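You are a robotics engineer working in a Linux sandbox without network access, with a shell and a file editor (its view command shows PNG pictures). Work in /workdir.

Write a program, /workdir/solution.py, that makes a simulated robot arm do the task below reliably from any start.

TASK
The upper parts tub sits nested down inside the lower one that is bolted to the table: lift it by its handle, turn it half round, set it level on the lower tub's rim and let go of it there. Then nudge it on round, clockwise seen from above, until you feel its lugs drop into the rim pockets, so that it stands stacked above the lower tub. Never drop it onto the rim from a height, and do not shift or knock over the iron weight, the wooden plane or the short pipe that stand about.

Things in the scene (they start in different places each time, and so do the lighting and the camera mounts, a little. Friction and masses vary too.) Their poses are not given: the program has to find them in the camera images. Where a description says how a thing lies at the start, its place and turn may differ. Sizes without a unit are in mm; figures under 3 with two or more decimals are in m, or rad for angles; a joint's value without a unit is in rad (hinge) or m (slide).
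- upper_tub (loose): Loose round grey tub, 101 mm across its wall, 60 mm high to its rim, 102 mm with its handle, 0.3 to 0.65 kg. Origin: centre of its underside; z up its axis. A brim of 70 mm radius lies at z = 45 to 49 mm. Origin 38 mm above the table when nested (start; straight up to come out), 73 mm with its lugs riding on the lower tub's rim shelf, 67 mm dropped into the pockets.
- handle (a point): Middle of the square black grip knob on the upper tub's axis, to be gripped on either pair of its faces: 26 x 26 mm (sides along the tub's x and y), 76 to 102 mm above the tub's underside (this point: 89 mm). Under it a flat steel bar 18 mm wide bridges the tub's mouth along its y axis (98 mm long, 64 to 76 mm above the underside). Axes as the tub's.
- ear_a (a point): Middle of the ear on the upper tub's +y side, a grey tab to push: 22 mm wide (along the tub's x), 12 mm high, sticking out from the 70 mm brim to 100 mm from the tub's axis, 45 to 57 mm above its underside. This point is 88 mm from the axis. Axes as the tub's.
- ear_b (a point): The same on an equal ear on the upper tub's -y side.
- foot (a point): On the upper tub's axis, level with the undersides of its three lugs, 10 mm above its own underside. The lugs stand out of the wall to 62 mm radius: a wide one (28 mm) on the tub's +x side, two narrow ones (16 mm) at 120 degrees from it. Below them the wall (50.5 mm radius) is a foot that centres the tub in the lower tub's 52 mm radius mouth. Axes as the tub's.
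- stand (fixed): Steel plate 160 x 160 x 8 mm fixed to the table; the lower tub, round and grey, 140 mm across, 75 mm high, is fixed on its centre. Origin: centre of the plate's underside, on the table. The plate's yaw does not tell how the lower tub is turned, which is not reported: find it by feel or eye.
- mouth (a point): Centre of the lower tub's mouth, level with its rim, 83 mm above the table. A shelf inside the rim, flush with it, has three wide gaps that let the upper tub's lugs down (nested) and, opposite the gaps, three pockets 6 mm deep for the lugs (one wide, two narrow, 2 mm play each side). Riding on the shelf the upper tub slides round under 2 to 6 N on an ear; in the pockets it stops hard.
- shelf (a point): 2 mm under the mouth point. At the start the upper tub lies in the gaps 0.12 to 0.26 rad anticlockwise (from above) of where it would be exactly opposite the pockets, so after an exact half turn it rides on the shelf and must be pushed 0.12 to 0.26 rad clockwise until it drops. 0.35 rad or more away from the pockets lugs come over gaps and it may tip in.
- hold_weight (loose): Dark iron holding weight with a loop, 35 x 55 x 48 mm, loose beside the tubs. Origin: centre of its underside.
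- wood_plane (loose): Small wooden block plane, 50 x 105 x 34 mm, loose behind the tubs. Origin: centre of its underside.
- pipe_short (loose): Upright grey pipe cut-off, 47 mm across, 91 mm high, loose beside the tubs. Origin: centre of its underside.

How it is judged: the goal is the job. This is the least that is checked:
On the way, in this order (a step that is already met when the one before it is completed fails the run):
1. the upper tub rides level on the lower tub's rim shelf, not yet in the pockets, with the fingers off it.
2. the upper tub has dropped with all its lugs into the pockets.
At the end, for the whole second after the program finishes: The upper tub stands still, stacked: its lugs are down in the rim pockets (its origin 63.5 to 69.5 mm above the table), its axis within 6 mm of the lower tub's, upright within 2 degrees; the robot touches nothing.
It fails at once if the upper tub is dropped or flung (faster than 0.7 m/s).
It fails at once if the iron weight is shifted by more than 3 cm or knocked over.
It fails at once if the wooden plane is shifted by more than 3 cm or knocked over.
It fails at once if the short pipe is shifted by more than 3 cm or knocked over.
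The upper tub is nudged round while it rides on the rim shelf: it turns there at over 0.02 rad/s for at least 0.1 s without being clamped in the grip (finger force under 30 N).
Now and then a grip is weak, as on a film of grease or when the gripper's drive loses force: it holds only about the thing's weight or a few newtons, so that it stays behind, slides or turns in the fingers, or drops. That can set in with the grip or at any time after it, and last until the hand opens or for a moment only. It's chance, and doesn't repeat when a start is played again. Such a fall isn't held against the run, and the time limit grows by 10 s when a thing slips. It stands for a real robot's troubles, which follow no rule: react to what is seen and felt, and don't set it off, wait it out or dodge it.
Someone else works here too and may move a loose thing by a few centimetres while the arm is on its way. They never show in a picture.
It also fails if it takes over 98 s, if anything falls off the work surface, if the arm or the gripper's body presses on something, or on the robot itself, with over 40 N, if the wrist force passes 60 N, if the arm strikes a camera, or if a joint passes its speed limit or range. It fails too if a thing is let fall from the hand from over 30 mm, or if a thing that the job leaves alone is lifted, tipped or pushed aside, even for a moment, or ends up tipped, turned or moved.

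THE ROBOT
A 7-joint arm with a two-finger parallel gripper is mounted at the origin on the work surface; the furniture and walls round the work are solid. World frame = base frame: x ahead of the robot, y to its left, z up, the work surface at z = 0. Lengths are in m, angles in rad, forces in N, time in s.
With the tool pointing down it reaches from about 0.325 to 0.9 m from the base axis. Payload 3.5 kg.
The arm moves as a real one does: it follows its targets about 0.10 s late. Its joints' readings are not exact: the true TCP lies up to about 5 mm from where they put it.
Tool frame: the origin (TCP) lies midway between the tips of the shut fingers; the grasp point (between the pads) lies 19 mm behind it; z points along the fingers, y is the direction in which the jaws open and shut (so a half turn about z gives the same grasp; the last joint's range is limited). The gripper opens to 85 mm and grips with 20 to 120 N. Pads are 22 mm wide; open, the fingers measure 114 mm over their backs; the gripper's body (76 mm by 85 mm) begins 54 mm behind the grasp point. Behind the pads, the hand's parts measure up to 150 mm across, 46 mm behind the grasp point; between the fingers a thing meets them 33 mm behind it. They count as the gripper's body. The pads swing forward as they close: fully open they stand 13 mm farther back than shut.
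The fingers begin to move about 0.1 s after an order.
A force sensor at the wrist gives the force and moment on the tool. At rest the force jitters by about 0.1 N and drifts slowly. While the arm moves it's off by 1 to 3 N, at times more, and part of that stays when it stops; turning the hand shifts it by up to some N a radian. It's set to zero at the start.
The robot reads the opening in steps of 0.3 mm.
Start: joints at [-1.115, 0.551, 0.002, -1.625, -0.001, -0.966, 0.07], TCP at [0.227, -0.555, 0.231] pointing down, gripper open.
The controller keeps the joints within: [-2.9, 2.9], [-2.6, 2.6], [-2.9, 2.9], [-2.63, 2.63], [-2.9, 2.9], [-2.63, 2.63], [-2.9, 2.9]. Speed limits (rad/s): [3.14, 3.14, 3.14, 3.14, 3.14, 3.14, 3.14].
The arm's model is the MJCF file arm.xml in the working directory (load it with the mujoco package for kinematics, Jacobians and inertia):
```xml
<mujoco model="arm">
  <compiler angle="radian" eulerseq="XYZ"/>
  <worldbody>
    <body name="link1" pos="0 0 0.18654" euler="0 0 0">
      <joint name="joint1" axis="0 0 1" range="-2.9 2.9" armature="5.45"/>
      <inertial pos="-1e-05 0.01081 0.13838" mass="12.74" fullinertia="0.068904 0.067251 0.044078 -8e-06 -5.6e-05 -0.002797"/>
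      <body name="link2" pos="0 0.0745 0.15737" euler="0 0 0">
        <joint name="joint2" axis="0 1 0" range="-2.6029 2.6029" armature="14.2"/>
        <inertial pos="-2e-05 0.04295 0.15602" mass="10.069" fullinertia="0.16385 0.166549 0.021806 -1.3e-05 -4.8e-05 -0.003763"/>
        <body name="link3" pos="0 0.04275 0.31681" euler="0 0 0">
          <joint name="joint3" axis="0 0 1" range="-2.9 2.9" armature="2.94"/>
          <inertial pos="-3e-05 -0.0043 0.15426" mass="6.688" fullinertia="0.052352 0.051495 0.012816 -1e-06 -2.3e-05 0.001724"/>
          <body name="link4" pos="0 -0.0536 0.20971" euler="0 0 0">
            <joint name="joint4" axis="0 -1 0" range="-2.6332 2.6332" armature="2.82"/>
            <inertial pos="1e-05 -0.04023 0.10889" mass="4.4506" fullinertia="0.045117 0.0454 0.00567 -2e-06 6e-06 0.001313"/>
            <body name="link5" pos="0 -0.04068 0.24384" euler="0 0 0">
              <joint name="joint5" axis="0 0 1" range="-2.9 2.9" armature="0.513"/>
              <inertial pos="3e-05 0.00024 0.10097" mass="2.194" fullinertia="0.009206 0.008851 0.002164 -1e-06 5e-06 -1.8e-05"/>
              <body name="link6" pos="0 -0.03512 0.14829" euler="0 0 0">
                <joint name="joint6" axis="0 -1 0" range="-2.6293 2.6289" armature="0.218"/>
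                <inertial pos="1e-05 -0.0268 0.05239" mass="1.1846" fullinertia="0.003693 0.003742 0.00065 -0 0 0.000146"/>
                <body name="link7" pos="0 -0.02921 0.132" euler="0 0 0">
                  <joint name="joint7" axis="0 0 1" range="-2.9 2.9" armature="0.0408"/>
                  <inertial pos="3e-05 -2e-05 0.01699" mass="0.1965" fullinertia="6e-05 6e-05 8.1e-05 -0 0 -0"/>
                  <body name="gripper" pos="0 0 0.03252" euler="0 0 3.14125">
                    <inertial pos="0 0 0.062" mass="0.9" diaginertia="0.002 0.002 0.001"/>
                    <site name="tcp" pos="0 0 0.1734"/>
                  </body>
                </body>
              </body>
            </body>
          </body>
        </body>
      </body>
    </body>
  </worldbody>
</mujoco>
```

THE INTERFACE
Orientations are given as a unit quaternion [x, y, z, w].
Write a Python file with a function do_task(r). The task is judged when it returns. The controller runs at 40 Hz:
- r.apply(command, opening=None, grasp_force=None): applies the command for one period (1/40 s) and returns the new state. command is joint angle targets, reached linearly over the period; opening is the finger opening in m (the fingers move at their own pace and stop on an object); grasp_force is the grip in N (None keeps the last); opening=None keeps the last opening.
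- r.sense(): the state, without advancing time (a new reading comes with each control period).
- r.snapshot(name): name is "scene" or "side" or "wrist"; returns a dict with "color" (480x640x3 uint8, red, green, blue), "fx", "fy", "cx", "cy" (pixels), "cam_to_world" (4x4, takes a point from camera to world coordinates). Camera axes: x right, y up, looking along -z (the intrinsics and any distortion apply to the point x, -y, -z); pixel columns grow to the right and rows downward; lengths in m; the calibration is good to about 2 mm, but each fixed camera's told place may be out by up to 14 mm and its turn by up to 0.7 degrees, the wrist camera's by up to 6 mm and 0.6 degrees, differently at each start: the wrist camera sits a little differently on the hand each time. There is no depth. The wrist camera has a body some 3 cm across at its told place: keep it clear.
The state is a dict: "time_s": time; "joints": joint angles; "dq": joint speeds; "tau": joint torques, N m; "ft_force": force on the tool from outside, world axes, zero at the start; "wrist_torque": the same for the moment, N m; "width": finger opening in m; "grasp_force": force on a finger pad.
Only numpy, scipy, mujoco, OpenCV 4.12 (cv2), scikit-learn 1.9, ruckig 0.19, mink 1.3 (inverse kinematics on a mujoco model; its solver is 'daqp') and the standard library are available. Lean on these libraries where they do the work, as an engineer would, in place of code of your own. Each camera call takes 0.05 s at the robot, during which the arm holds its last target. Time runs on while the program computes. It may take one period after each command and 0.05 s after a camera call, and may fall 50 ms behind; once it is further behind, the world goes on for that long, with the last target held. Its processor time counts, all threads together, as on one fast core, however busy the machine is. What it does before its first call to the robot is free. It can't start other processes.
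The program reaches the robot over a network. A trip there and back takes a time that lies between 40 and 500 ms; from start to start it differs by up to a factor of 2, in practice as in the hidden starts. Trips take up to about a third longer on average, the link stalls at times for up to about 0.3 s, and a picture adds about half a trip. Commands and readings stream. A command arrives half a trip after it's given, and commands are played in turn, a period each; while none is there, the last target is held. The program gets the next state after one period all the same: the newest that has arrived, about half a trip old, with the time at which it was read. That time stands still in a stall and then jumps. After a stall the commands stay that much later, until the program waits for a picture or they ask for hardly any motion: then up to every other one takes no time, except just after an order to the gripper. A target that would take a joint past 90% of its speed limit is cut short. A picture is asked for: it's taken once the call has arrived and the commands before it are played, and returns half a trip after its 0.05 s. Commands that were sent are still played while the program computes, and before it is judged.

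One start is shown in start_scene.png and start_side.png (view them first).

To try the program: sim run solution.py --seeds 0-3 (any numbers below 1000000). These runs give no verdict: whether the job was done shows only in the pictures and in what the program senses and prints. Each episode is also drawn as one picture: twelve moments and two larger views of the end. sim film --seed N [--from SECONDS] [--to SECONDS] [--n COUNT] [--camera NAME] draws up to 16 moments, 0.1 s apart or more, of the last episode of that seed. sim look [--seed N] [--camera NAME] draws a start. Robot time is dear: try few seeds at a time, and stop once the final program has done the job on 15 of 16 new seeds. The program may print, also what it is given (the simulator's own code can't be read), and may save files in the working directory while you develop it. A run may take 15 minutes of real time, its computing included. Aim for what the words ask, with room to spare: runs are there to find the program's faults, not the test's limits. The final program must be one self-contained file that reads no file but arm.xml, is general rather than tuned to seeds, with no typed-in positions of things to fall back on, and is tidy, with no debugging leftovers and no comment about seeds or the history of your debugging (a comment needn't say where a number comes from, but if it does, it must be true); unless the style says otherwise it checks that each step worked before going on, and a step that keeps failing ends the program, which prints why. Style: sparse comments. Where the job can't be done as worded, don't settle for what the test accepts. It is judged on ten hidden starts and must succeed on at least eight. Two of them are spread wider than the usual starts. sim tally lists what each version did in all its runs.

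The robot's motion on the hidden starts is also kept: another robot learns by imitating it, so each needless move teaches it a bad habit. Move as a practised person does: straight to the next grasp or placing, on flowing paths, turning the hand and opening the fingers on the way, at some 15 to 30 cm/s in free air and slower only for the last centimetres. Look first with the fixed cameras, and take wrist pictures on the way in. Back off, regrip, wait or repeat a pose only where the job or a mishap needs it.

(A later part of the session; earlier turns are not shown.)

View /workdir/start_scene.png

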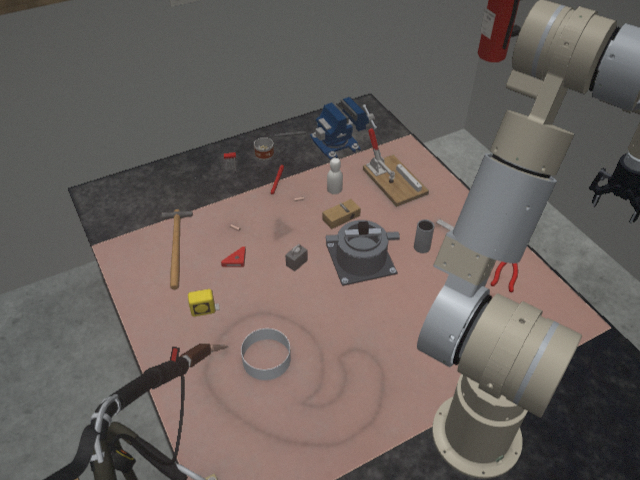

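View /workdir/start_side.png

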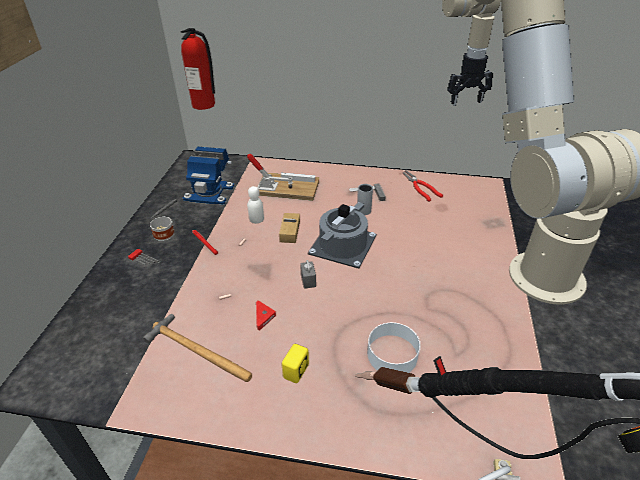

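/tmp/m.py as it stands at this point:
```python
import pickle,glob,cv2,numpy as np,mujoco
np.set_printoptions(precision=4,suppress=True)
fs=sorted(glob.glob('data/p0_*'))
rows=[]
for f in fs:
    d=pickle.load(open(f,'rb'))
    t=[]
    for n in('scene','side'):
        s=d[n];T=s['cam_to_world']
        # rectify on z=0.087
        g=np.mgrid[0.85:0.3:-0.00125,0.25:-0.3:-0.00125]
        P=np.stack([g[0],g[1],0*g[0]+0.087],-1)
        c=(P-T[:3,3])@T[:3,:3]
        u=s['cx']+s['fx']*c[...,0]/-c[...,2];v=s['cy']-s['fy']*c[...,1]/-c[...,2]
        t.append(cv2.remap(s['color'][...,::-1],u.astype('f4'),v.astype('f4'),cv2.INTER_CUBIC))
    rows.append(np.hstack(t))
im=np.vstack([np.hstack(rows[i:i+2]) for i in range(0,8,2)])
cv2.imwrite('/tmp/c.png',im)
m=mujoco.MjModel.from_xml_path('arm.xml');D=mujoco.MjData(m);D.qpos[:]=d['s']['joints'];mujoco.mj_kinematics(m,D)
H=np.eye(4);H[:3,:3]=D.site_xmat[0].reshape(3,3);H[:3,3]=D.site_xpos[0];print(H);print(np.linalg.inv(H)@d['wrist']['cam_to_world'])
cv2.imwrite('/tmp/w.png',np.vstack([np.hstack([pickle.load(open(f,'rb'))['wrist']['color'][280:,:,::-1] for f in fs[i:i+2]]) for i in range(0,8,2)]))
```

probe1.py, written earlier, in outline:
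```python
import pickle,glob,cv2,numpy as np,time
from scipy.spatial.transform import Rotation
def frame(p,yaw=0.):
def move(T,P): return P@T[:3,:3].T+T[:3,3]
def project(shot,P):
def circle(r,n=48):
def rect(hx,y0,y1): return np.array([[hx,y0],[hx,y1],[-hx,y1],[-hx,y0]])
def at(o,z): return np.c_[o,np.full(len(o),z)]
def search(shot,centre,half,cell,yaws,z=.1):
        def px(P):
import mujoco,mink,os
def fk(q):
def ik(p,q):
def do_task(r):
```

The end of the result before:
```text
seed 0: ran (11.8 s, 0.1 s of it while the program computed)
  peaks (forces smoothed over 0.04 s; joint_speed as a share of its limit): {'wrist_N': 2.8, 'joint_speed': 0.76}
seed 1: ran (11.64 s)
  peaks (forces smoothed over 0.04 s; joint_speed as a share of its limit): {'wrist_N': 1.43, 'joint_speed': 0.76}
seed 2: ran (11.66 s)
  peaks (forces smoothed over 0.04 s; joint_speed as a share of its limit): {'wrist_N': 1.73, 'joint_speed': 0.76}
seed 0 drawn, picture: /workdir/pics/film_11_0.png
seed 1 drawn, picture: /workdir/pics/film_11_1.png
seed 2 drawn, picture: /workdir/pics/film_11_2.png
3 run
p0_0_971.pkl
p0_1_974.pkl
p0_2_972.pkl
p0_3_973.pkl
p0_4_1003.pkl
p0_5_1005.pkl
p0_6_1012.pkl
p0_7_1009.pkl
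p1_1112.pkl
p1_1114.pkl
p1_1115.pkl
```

```bash
cd /workdir; cat > /tmp/m.py <<'E'
import pickle,glob,cv2,numpy as np
np.set_printoptions(precision=4,suppress=True,linewidth=200)
rows=[]
for f in sorted(glob.glob('data/p1_*')):
    est,shots,log=pickle.load(open(f,'rb'))
    rows.append(np.hstack([shots[i][0]['color'][...,::-1] for i in(0,1,3)]))
    print(est)
    for sh,s,q,op in shots: print(s['time_s'],(s['joints']-q)*1e3,s['width'],s['ft_force'],s['wrist_torque'])
cv2.imwrite('/tmp/c.png',np.vstack(rows))
cv2.imwrite('/tmp/w.png',cv2.resize(cv2.convertScaleAbs(shots[3][0]['color'][...,::-1],alpha=1.6),None,fx=2.5,fy=2.5,interpolation=cv2.INTER_CUBIC))
for q,s in log[100:150:2]: print(s['time_s'],q[[0,1,6]],s['joints'][[0,1,6]],s['ft_force'])
E
python /tmp/m.py
```

View /tmp/c.png

View /tmp/w.png

```text
[[np.float64(0.532), np.float64(0.048), np.float64(-0.19634954084936207)], [np.float64(0.54), np.float64(0.07200000000000001), np.float64(-0.19634954084936207)]]
4.275 [-0.4161 -0.2827 -0.1373 -0.1907  0.2701  0.0287 -0.0527] 0.059899 [-2.067  -3.7671  0.0117] [-0.1102  0.0687  0.0545]
6.0417 [ 0.004  -0.0086 -0.0151 -0.0181  0.0365  0.0023 -0.1019] 0.059899 [-2.0834 -0.5468 -0.1572] [-0.011   0.0714  0.0134]
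7.8333 [ 0.0035 -0.0089 -0.0142 -0.0171  0.0353  0.0027  0.0085] 0.059899 [ 1.3656 -0.26   -0.1228] [-0.0067 -0.0448  0.0055]
9.0583 [ 0.0051  0.2039  0.2323  0.159  -0.2013 -0.0957  0.0387] 0.059899 [ 0.8783 -0.5605 -0.0008] [-0.007  -0.0452  0.0023]
10.2917 [ 0.1604  0.7784 -0.0048 -0.8564 -0.0494  0.1813  0.0356] 0.059899 [ 1.2635 -0.6778 -0.1014] [-0.0112 -0.0381  0.0024]
[[np.float64(0.512), np.float64(0.008), np.float64(-0.39269908169872414)], [np.float64(0.54), np.float64(0.008), np.float64(-0.39269908169872414)]]
4.25 [-0.4329 -0.2466 -0.2053 -0.1554 -0.0646  0.0374 -0.0542] 0.059899 [-0.5131  0.5664  0.2566] [ 0.0077 -0.02   -0.0014]
6.0667 [ 0.0068 -0.0072 -0.2096 -0.0147 -0.0639  0.0366 -0.19  ] 0.059899 [-0.0425  0.3957  0.1722] [ 0.0052 -0.0092 -0.0066]
7.875 [ 0.0058 -0.0086 -0.2093 -0.0162 -0.0633 -0.1071  0.0402] 0.059899 [-0.4279 -0.6368 -0.1199] [ 0.0119 -0.0229  0.0184]
9.025 [ 0.0172  0.3976 -0.02    0.2508  0.0532 -0.0732  0.0407] 0.059899 [-0.0546 -0.5346  0.1054] [ 0.0191 -0.0165  0.0085]
10.2583 [ 0.1984  0.6528 -0.0538 -0.4882  0.2261  0.15    0.0415] 0.059899 [-0.1225 -0.6308 -0.2204] [ 0.0085 -0.0159  0.0119]
[[np.float64(0.568), np.float64(0.04), np.float64(0.19634954084936207)], [np.float64(0.5599999999999999), np.float64(0.028), np.float64(0.19634954084936207)]]
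4.2167 [-0.4962 -0.3528 -0.1237 -0.2427 -0.0199  0.066  -0.0522] 0.059899 [-1.5983  2.7539  0.1328] [ 0.0197 -0.0069  0.0297]
6.0333 [ 0.0077 -0.008  -0.1033 -0.0176 -0.016   0.0084 -0.0555] 0.059899 [0.418  1.8855 0.2038] [ 0.0048 -0.0116  0.0344]
7.8333 [ 0.0053 -0.0102 -0.1036 -0.0191 -0.0162  0.0052  0.016 ] 0.059899 [ 0.0473 -0.024   0.1287] [ 0.0136 -0.0121  0.003 ]
9.0417 [ 0.0098  0.3013 -0.0412  0.1875 -0.0688 -0.1153  0.0374] 0.059899 [-0.1276  0.0574  0.0603] [ 0.0104 -0.0045 -0.0113]
10.225 [ 0.1077  0.8284 -0.2503 -0.6655  0.2203  0.1875  0.038 ] 0.059899 [ 0.3891 -0.1387  0.0732] [-0.0017 -0.0188 -0.    ]
3.175 [ 0.1033  0.5377 -1.5725] [-0.0036  0.4826 -1.3809] [-0.4426  2.8435  0.0243]
3.225 [ 0.1114  0.5423 -1.5884] [ 0.018   0.4918 -1.4157] [ 0.1114  3.6371 -0.8082]
3.275 [ 0.1179  0.5461 -1.6015] [ 0.0373  0.5006 -1.4481] [-0.1667  3.695  -0.6372]
3.325 [ 0.1231  0.5491 -1.612 ] [ 0.0546  0.5089 -1.4781] [-1.1746  3.72   -0.5798]
3.3833 [ 0.1271  0.5515 -1.62  ] [ 0.0722  0.5178 -1.5096] [-1.2311  2.3196 -0.2142]
3.4333 [ 0.1299  0.5532 -1.6258] [ 0.0852  0.5247 -1.5336] [-0.5404  3.0354  0.5293]
3.4667 [ 0.1317  0.5543 -1.6297] [ 0.0929  0.5289 -1.548 ] [-1.0319  3.3664  0.0936]
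3.5167 [ 0.1328  0.555  -1.632 ] [ 0.1029  0.5345 -1.5673] [-2.1946  3.3215  0.1448]
3.575 [ 0.1333  0.5553 -1.633 ] [ 0.1126  0.54   -1.5863] [-1.2777  3.274  -0.4096]
3.6083 [ 0.1335  0.5554 -1.6333] [ 0.1171  0.5427 -1.5954] [-1.1132  3.2885 -0.8746]
3.65 [ 0.1335  0.5554 -1.6333] [ 0.1218  0.5456 -1.6052] [-1.3904  3.2511 -0.5381]
3.725 [ 0.1335  0.5554 -1.6333] [ 0.1277  0.5499 -1.6183] [-0.8946  3.4769 -0.4608]
3.775 [ 0.1335  0.5554 -1.6333] [ 0.13    0.5518 -1.6238] [-1.2551  3.5775 -0.3248]
3.825 [ 0.1335  0.5554 -1.6333] [ 0.1313  0.553  -1.6278] [-1.4543  3.0474 -0.4219]
4.2417 [ 0.1335  0.5554 -1.6332] [ 0.133   0.5551 -1.6334] [-1.5348  2.9175  0.1298]
4.2917 [ 0.1335  0.5554 -1.6298] [ 0.1331  0.5551 -1.6334] [-1.6019  3.0002  0.1089]
4.3417 [ 0.1335  0.5554 -1.6182] [ 0.1332  0.5552 -1.6334] [-1.6466  2.9379  0.027 ]
4.4 [ 0.1335  0.5554 -1.5946] [ 0.1333  0.5553 -1.6334] [-1.7256  2.9259  0.0989]
4.4583 [ 0.1335  0.5554 -1.5567] [ 0.1334  0.5553 -1.6334] [-1.7468  2.8362  0.0856]
4.5083 [ 0.1335  0.5554 -1.5033] [ 0.1334  0.5553 -1.6334] [-1.6868  2.8377 -0.0298]
4.5583 [ 0.1335  0.5554 -1.4343] [ 0.1334  0.5553 -1.6332] [-1.661   2.892  -0.0148]
4.6 [ 0.1335  0.5554 -1.3506] [ 0.1334  0.5553 -1.6303] [-1.5624  2.7433  0.1201]
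4.65 [ 0.1335  0.5554 -1.2537] [ 0.1335  0.5553 -1.6236] [-1.46    2.4877  0.2447]
4.7 [ 0.1335  0.5554 -1.146 ] [ 0.1335  0.5553 -1.6078] [-1.3768  2.5002 -0.2577]
4.75 [ 0.1335  0.5554 -1.0301] [ 0.1335  0.5554 -1.5804] [-1.1301  2.9691  0.4455]
```

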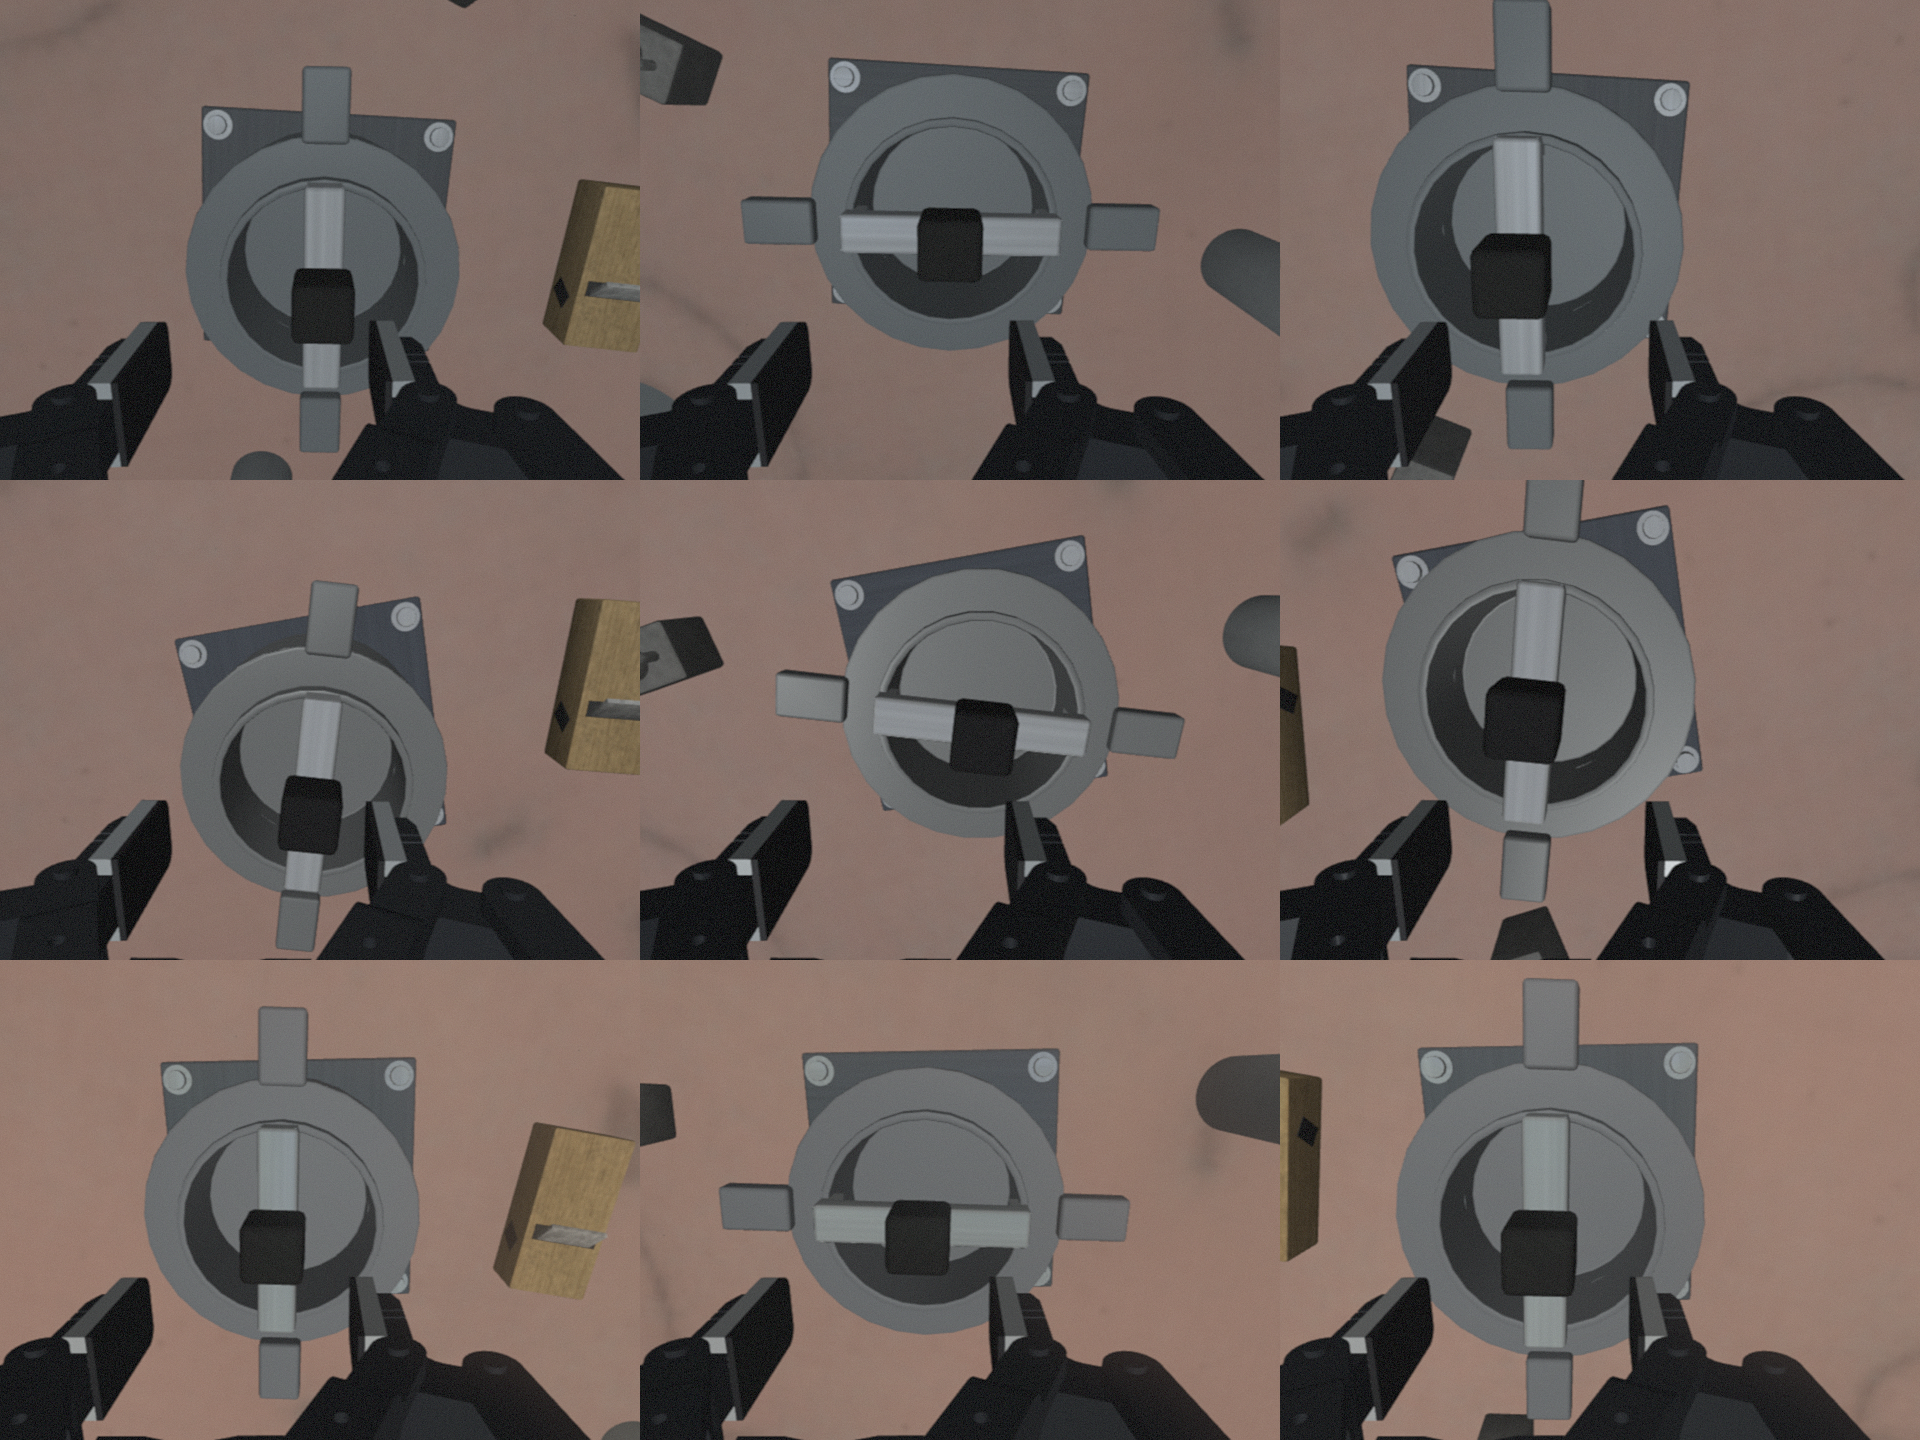

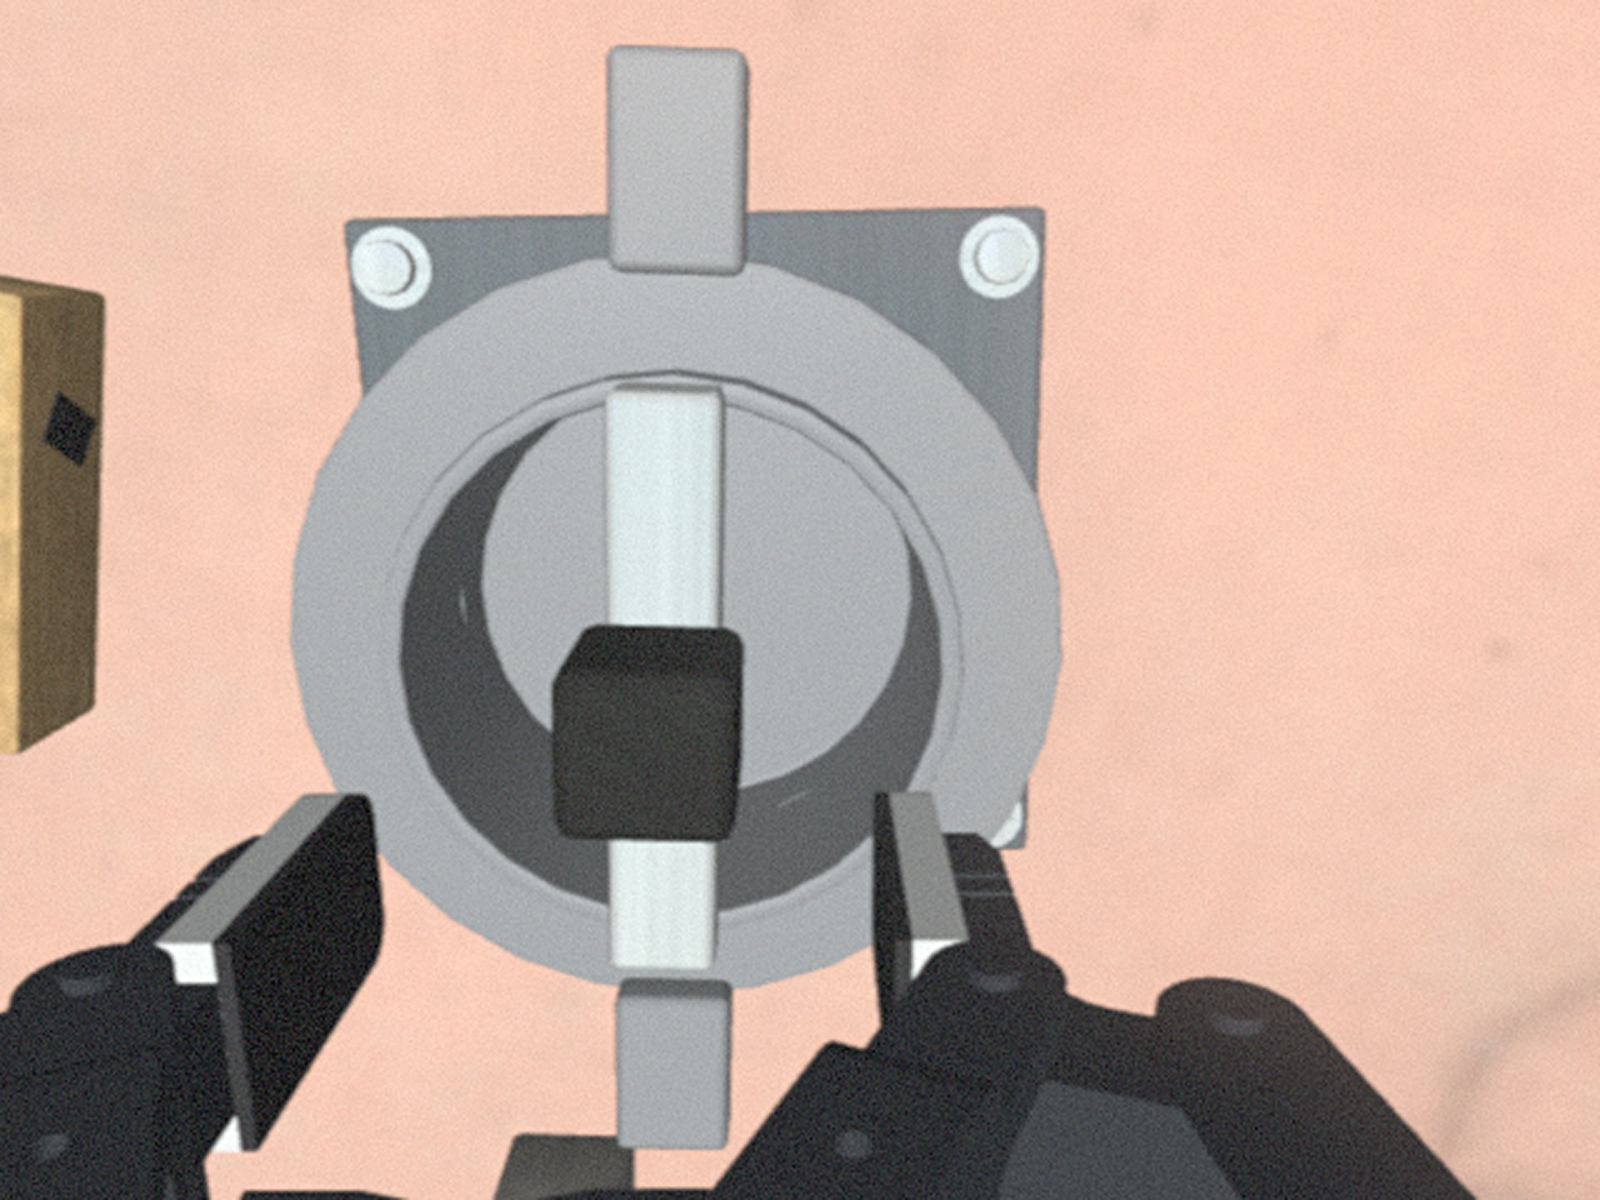

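```bash
cd /workdir; cat > /tmp/vis.py <<'E'
import sys;sys.path.insert(0,'/workdir')
from probe1 import *
from scipy.optimize import least_squares
def shift(v):
    T=np.eye(4);T[:3,:3]=Rotation.from_rotvec(v[3:]).as_matrix();T[:3,3]=v[:3];return T
def block(hx,y0,y1,z0,z1,b=.001):
    return np.vstack([at(rect(hx-b,y0+b,y1-b),z0),at(rect(hx-b,y0+b,y1-b),z1)]+[at(o,z) for z in(z0+b,z1-b) for o in(rect(hx,y0+b,y1-b),rect(hx-b,y0,y1))])
RI=.0475
SOLIDS=[(np.vstack([at(circle(.07),.045),at(circle(.07),.049)]),0),(at(circle(RI),.06),1),(block(.011,.068,.1,.049,.057),0),(block(.011,-.1,-.068,.049,.057),0),
 (block(.009,-.049,.049,.064,.076),-1),(block(.013,-.013,.013,.076,.102),1)]
def outline(shot,T,hidden):
    cover=hidden.copy();out=[]
    for k,(V,sign) in list(enumerate(SOLIDS))[::-1]:
        uv=project(shot,move(T,V)).astype('f4');h=cv2.convexHull(uv,returnPoints=False).ravel()
        for a,b in zip(h,np.roll(h,-1)):
            d=uv[b]-uv[a];L=np.hypot(*d);n=int(L/6)
            if not n: continue
            t=((np.arange(n)+.5)/n)[:,None];p=np.rint(uv[a]+t*d).astype(int)
            ok=(p>3).all(1)&(p<[636,476]).all(1);ok[ok]=cover[p[ok,1],p[ok,0]]==0
            out.append(np.c_[V[a]+t*(V[b]-V[a]),np.tile([d[1]/L,-d[0]/L,sign,k],(n,1))][ok])
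        poly=np.rint(uv[h]).astype('i4');cv2.fillConvexPoly(cover,poly,1);cv2.polylines(cover,[poly],True,1,5)
    o=np.vstack(out);return o[:,:3],o[:,3:5],o[:,5],o[:,6]
def edges(img,uv,nrm,sign,reach):
    s=np.arange(-reach-2,reach+3);P=(uv[:,None]+s[None,:,None]*nrm[:,None]).astype('f4')
    prof=cv2.remap(img,P,None,cv2.INTER_LINEAR,borderMode=cv2.BORDER_REPLICATE)
    d=(prof[:,2:]-prof[:,:-2])/2
    g=np.where(sign[:,None]==0,np.sqrt((d**2).mean(2)),sign[:,None]*d.mean(2))
    k=g[:,1:-1].argmax(1)+1;i=np.arange(len(k));a,b,c=g[i,k-1],g[i,k],g[i,k+1]
    ok=(b>2)&(b>a)&(b>c);off=s[k+1]+.5*(c-a)/np.maximum(2*b-a-c,1e-6)
    return uv+off[:,None]*nrm,ok
def prep(sh): return cv2.GaussianBlur(sh['color'].astype('f4'),(0,0),1.)
def fit(sh,T,hidden):
    img=prep(sh)
    for reach in(14,8,4,3):
        V,n,sg,k=outline(sh,T,hidden);e,ok=edges(img,project(sh,move(T,V)),n,sg,reach);V,n,e,k=V[ok],n[ok],e[ok],k[ok]
        f=lambda v:((project(sh,move(T@shift(v),V))-e)*n).sum(1)
        r=least_squares(f,np.zeros(6),loss='cauchy',f_scale=reach/5,x_scale=[1e-3]*3+[1e-2]*3,max_nfev=8);T=T@shift(r.x)
    return T,V,n,e,k,r.fun,(abs(r.fun)<1.5).sum()/len(ok)
hid=np.zeros((480,640),'u1');hid[310:,:190]=1;hid[310:,345:]=1
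if __name__=='__main__':
  np.set_printoptions(precision=2,suppress=True,linewidth=200);ims=[];res=[]
  for f in sorted(glob.glob('data/p1_*')):
    est,shots,log=pickle.load(open(f,'rb'));c=np.mean(est,0);obs=[]
    for sh,s,q,op in shots:
        t=time.process_time()
        yaws=c[2]+np.arange(-3,4)*.1;S,g=search(sh,c[:2],.16,.002,yaws);k,i,j=np.unravel_index(S.argmax(),S.shape)
        T=frame([c[0]+g[j],c[1]+g[i],.038],yaws[k]);t1=time.process_time()
        T,V,n,e,kk,r,sc=fit(sh,T,hid)
        print(round(S.max(),2),move(T,np.array([0,0,.06]))*1e3,np.degrees(Rotation.from_matrix(T[:3,:3]).as_euler('xyz')),round(sc,2),np.array([np.median(r[kk==m]) for m in range(6)]),round(t1-t,3),round(time.process_time()-t1,3))
        im=sh['color'][...,::-1].copy()
        for p,rr in zip(project(sh,move(T,V)),r): cv2.circle(im,tuple(np.rint(p).astype(int)),1,(0,255,0) if abs(rr)<1.5 else (0,0,255),-1)
        ims.append(im);obs.append((sh,V,n,e))
    def F(v):
        return np.concatenate([((project({**sh,'cam_to_world':sh['cam_to_world']@shift(v[6:])},move(T@shift(v[:6]),V))-e)*n).sum(1) for sh,V,n,e in obs]+[[v[8]*100]])
    r=least_squares(F,np.zeros(12),loss='soft_l1',x_scale=1e-3);print('cam',r.x[6:9]*1e3,np.degrees(r.x[9:]),np.median(abs(r.fun)));T=T@shift(r.x[:6]);print(T[:3,3]*1e3,np.degrees(Rotation.from_matrix(T[:3,:3]).as_euler('xyz')))
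    X=np.linalg.inv(fk(s['joints']))@sh['cam_to_world'];print(X[:3,3]*1e3,[ (np.linalg.inv(fk(s['joints']))@sh['cam_to_world'])[:3,3]*1e3 for sh,s,_,_ in shots])
    res.append((shots,X@shift(r.x[6:]),X))
  pickle.dump(res,open('/tmp/he.pkl','wb'))
  cv2.imwrite('/tmp/c.png',np.vstack([np.hstack(ims[i:i+3]) for i in(0,5,11)]))
E
python /tmp/vis.py
```

View /tmp/c.png

```text
0.54 [550.97  41.2   98.23] [ -0.6    0.05 -12.46] 0.79 [-0.09  0.96 -0.37 -0.37  1.44  0.29] 0.56 0.273
0.54 [545.94  45.    97.47] [  0.71   0.03 -12.46] 0.83 [-0.32  0.62 -0.92 -1.02  0.21  0.23] 0.576 0.317
0.58 [549.69  50.    97.77] [  0.63  -1.23 -12.53] 0.82 [-0.34  0.7  -1.07 -1.4   0.89  0.64] 0.603 0.272
0.56 [549.33  49.99  98.21] [  0.72  -1.24 -12.5 ] 0.84 [-0.24  0.88 -0.83 -0.25  0.77  0.8 ] 0.572 0.257
0.57 [550.3   50.01  97.56] [  0.66  -1.1  -12.54] 0.82 [-0.15  0.68 -0.87 -1.14  1.33  0.33] 0.56 0.258
cam [-3.58  3.33 -0.61] [ 0.26 -0.53 -0.54] 0.7186381362916938
[550.68  45.52  35.93] [  0.12  -0.41 -12.83]
[  66.16   18.55 -142.02] [array([  65.85,   18.53, -141.48]), array([  66.16,   18.47, -141.39]), array([  66.16,   18.47, -141.39]), array([  66.11,   18.5 , -141.18]), array([  66.16,   18.55, -142.02])]
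0.57 [526.81 -25.04  95.79] [ -0.36  -0.69 -28.86] 0.78 [-0.02  0.65 -0.61 -0.44  1.13  0.35] 0.728 0.319
0.54 [521.8  -19.48  94.42] [ -0.08  -0.25 -29.07] 0.81 [-0.34  0.28 -0.02 -1.48  0.04  0.28] 0.577 0.285
0.57 [527.65 -14.69  94.59] [  0.36  -0.43 -28.71] 0.77 [-0.31  0.69 -0.9  -1.25  1.98  0.41] 0.607 0.304
0.58 [527.68 -14.74  94.8 ] [  0.38  -0.41 -28.74] 0.74 [-0.33  0.71 -0.97 -1.3   2.06  0.4 ] 0.57 0.288
0.54 [527.58 -14.64  94.24] [  0.37  -0.44 -29.02] 0.78 [-0.13  0.63 -0.12 -1.22  1.37  0.32] 0.594 0.288
cam [-9.11  6.3  -1.48] [ 0.21 -1.57  6.26] 0.6852562869773531
[530.69 -19.9   31.57] [ -0.09  -0.5  -22.39]
[  66.22   18.78 -141.5 ] [array([  65.95,   18.52, -141.45]), array([  66.19,   18.35, -141.39]), array([  66.15,   18.5 , -141.39]), array([  66.15,   18.51, -141.31]), array([  66.22,   18.78, -141.5 ])]
0.61 [562.75  26.38  96.9 ] [-0.74 -0.17  9.35] 0.81 [-0.24  0.78 -1.12 -0.76  1.69  0.32] 0.628 0.242
0.6 [561.87  33.82  96.9 ] [0.27 0.15 9.32] 0.82 [-0.11  0.75 -1.01 -1.25  0.19  0.17] 0.59 0.271
0.63 [569.18  34.56  96.92] [ 0.5  -0.69  9.32] 0.83 [-0.24  0.81 -0.96 -1.11  1.81  0.3 ] 0.7 0.368
0.62 [569.    34.49  97.37] [ 0.52 -0.67  9.39] 0.83 [-0.18  1.   -0.64 -0.57  2.17  0.5 ] 0.734 0.384
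0.64 [569.4   34.61  96.92] [ 0.53 -0.67  9.3 ] 0.83 [-0.13  0.82 -0.85 -1.25  1.39  0.19] 0.662 0.401
cam [21.66 -6.25 -1.57] [  0.14   4.07 -16.25] 0.7310794036832903
[565.29  30.    36.83] [-0.02 -0.33 -7.35]
[  66.15   18.53 -142.35] [array([  66.11,   18.45, -141.44]), array([  66.15,   18.48, -141.39]), array([  66.15,   18.48, -141.39]), array([  66.13,   18.5 , -141.16]), array([  66.15,   18.53, -142.35])]
```

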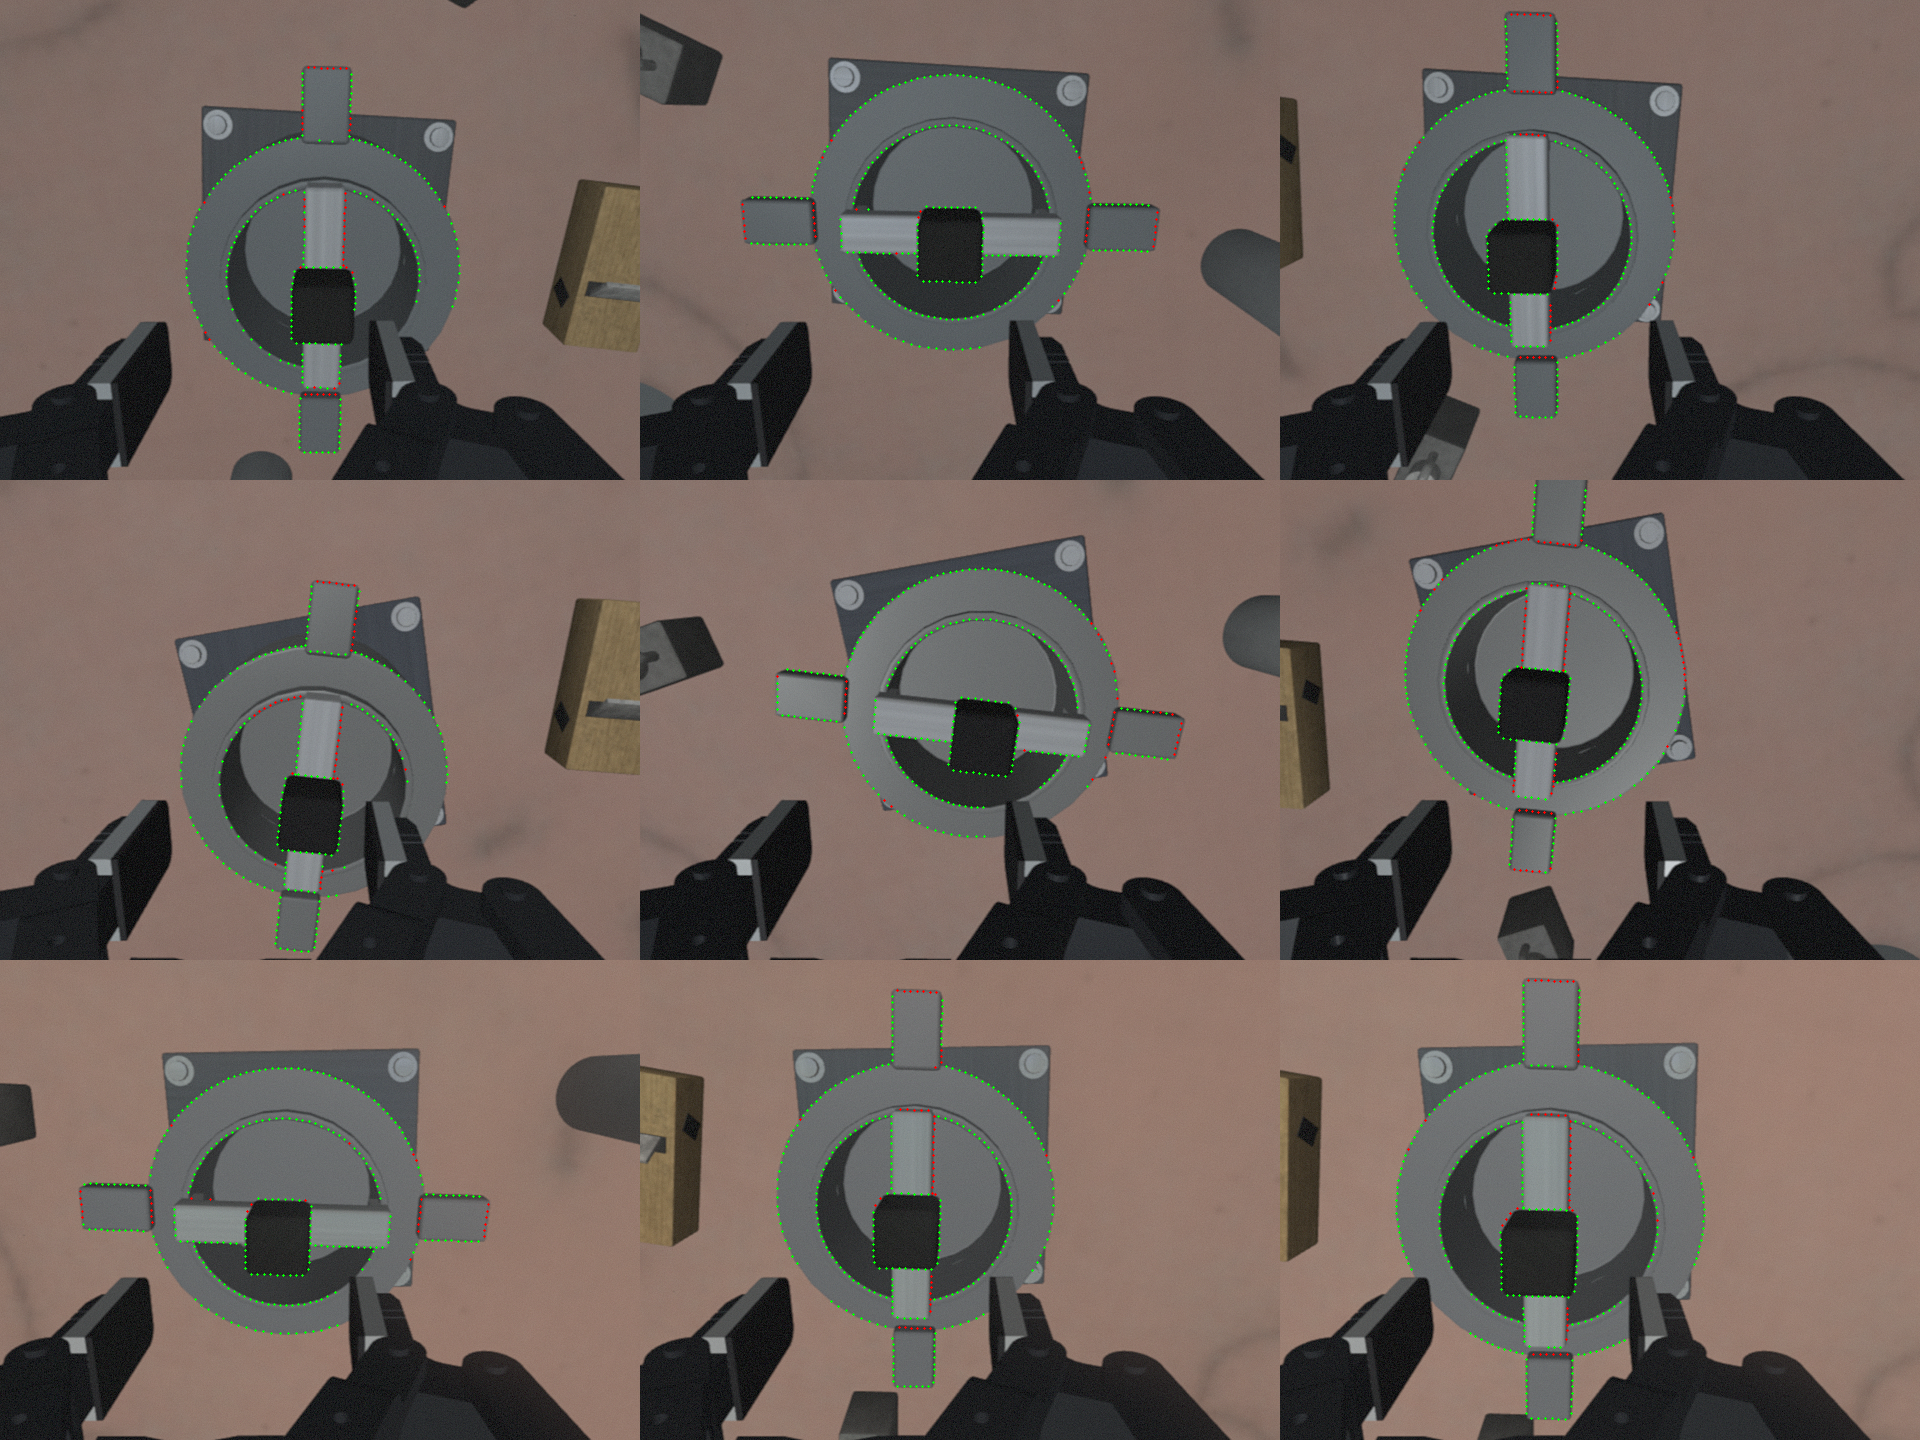

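```bash
cd /workdir; export OMP_NUM_THREADS=1 OPENBLAS_NUM_THREADS=1; cat > /tmp/v2.py <<'E'
import vis;from vis import *
cv2.setNumThreads(1)
np.set_printoptions(precision=2,suppress=True,linewidth=200);ims=[];res=[]
def outline(shot,T,hidden):
    cover=hidden.copy();out=[]
    for k,(V,sign) in list(enumerate(vis.SOLIDS))[::-1]:
        uv=project(shot,move(T,V)).astype('f4');h=cv2.convexHull(uv,returnPoints=False).ravel()
        for a,b in zip(h,np.roll(h,-1)):
            d=uv[b]-uv[a];L=np.hypot(*d);n=int(L/6)
            if not n: continue
            t=((np.arange(n)+.5)/n)[:,None];p=np.rint(uv[a]+t*d).astype(int)
            ok=(p>3).all(1)&(p<[636,476]).all(1);ok[ok]=cover[p[ok,1],p[ok,0]]==0
            if k==0:
                m=cv2.convexHull(project(shot,move(T,vis.SOLIDS[2][0])).astype('f4'));ok=np.array([cv2.pointPolygonTest(m,tuple(map(float,x)),True)>4 and (x>3).all() and (x<[636,476]).all() and not cv[x[1],x[0]] for x in p])
            out.append(np.c_[V[a]+t*(V[b]-V[a]),np.tile([d[1]/L,-d[0]/L,sign,k],(n,1))][ok])
        if k==2: cv=cover.copy()
        poly=np.rint(uv[h]).astype('i4');cv2.fillConvexPoly(cover,poly,1);cv2.polylines(cover,[poly],True,1,5)
    o=np.vstack(out);return o[:,:3],o[:,3:5],o[:,5],o[:,6]
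vis.outline=outline
import sys
RI=.047
vis.SOLIDS=[(at(circle(RI,32),.004),-1),(np.vstack([at(circle(.07),.045),at(circle(.07),.049)]),0),(at(circle(RI),.06),1),(block(.011,.067,.1,.049,.057,.0007),0),(block(.011,-.1,-.067,.049,.057,.0007),0),
 (at(rect(.0087,-.0487,.0487),.075),-1),(block(.013,-.013,.013,.076,.102,.0015),1)]
for f in sorted(glob.glob('data/p1_*')):
    est,shots,log=pickle.load(open(f,'rb'));c=np.mean(est,0);obs=[]
    for sh,s,q,op in shots:
        t=time.process_time()
        yaws=c[2]+np.arange(-3,4)*.1;S,g=search(sh,c[:2],.16,.002,yaws);k,i,j=np.unravel_index(S.argmax(),S.shape)
        T=frame([c[0]+g[j],c[1]+g[i],.038],yaws[k]);t1=time.process_time()
        T,V,n,e,kk,r,sc=fit(sh,T,hid)
        ear=(kk==3)|(kk==4)
        print(round(S.max(),2),move(T,np.array([0,0,.06]))*1e3,np.degrees(Rotation.from_matrix(T[:3,:3]).as_euler('xyz')),round(sc,2),np.array([np.median(r[m]) for m in [kk==0,kk==1,kk==2,ear&(abs(V[:,1])>.099),ear&(abs(V[:,1])<.068),ear&(abs(V[:,0])>.0103),(kk==5)&(abs(V[:,1])>.0486),kk==5,kk==6]]),round(t1-t,3),round(time.process_time()-t1,3))
        obs.append((sh,V,n,e))
    def F(v):
        return np.concatenate([((project({**sh,'cam_to_world':sh['cam_to_world']@shift(v[6:])},move(T@shift(v[:6]),V))-e)*n).sum(1) for sh,V,n,e in obs]+[[v[8]*1e4,v[11]*1e4]])
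    r=least_squares(F,np.zeros(12),loss='soft_l1',x_scale=1e-3);print('cam',r.x[6:9]*1e3,np.degrees(r.x[9:]),np.median(abs(r.fun)));T=T@shift(r.x[:6]);print(T[:3,3]*1e3,np.degrees(Rotation.from_matrix(T[:3,:3]).as_euler('xyz')))
    sh,s=shots[2][:2];X=np.linalg.inv(fk(s['joints']))@sh['cam_to_world']
    res.append((shots,X@shift(r.x[6:]),X))
    # view of the fingers rectified on the plane x=11mm
    Y,Z=np.meshgrid(np.arange(-.05,.05,.0001),np.arange(0.002,-.055,-.0001))
    uv=project({**sh,'cam_to_world':res[-1][1]},np.dstack([0*Y+.011,Y,Z])).astype('f4')
    im=cv2.convertScaleAbs(cv2.remap(np.mean([x[0]['color'] for x in shots],0).astype('f4')[...,::-1],uv,None,cv2.INTER_CUBIC),alpha=2)
    im[::5,::100]=(0,255,0);im[20::100,::5]=(0,255,0);ims.append(im)
pickle.dump(res,open('/tmp/he.pkl','wb'));cv2.imwrite('/tmp/c.png',np.vstack(ims));print(X*1000)
E
PYTHONPATH=/tmp python /tmp/v2.py
```

View /tmp/c.png

```text
Traceback (most recent call last):
  File "/tmp/v2.py", line 1, in <module>
    import vis;from vis import *
    ^^^^^^^^^^
  File "/tmp/vis.py", line 2, in <module>
    from probe1 import *
  File "/workdir/probe1.py", line 1, in <module>
    import pickle,glob,cv2,numpy as np,time
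ModuleNotFoundError: No module named 'cv2'
```

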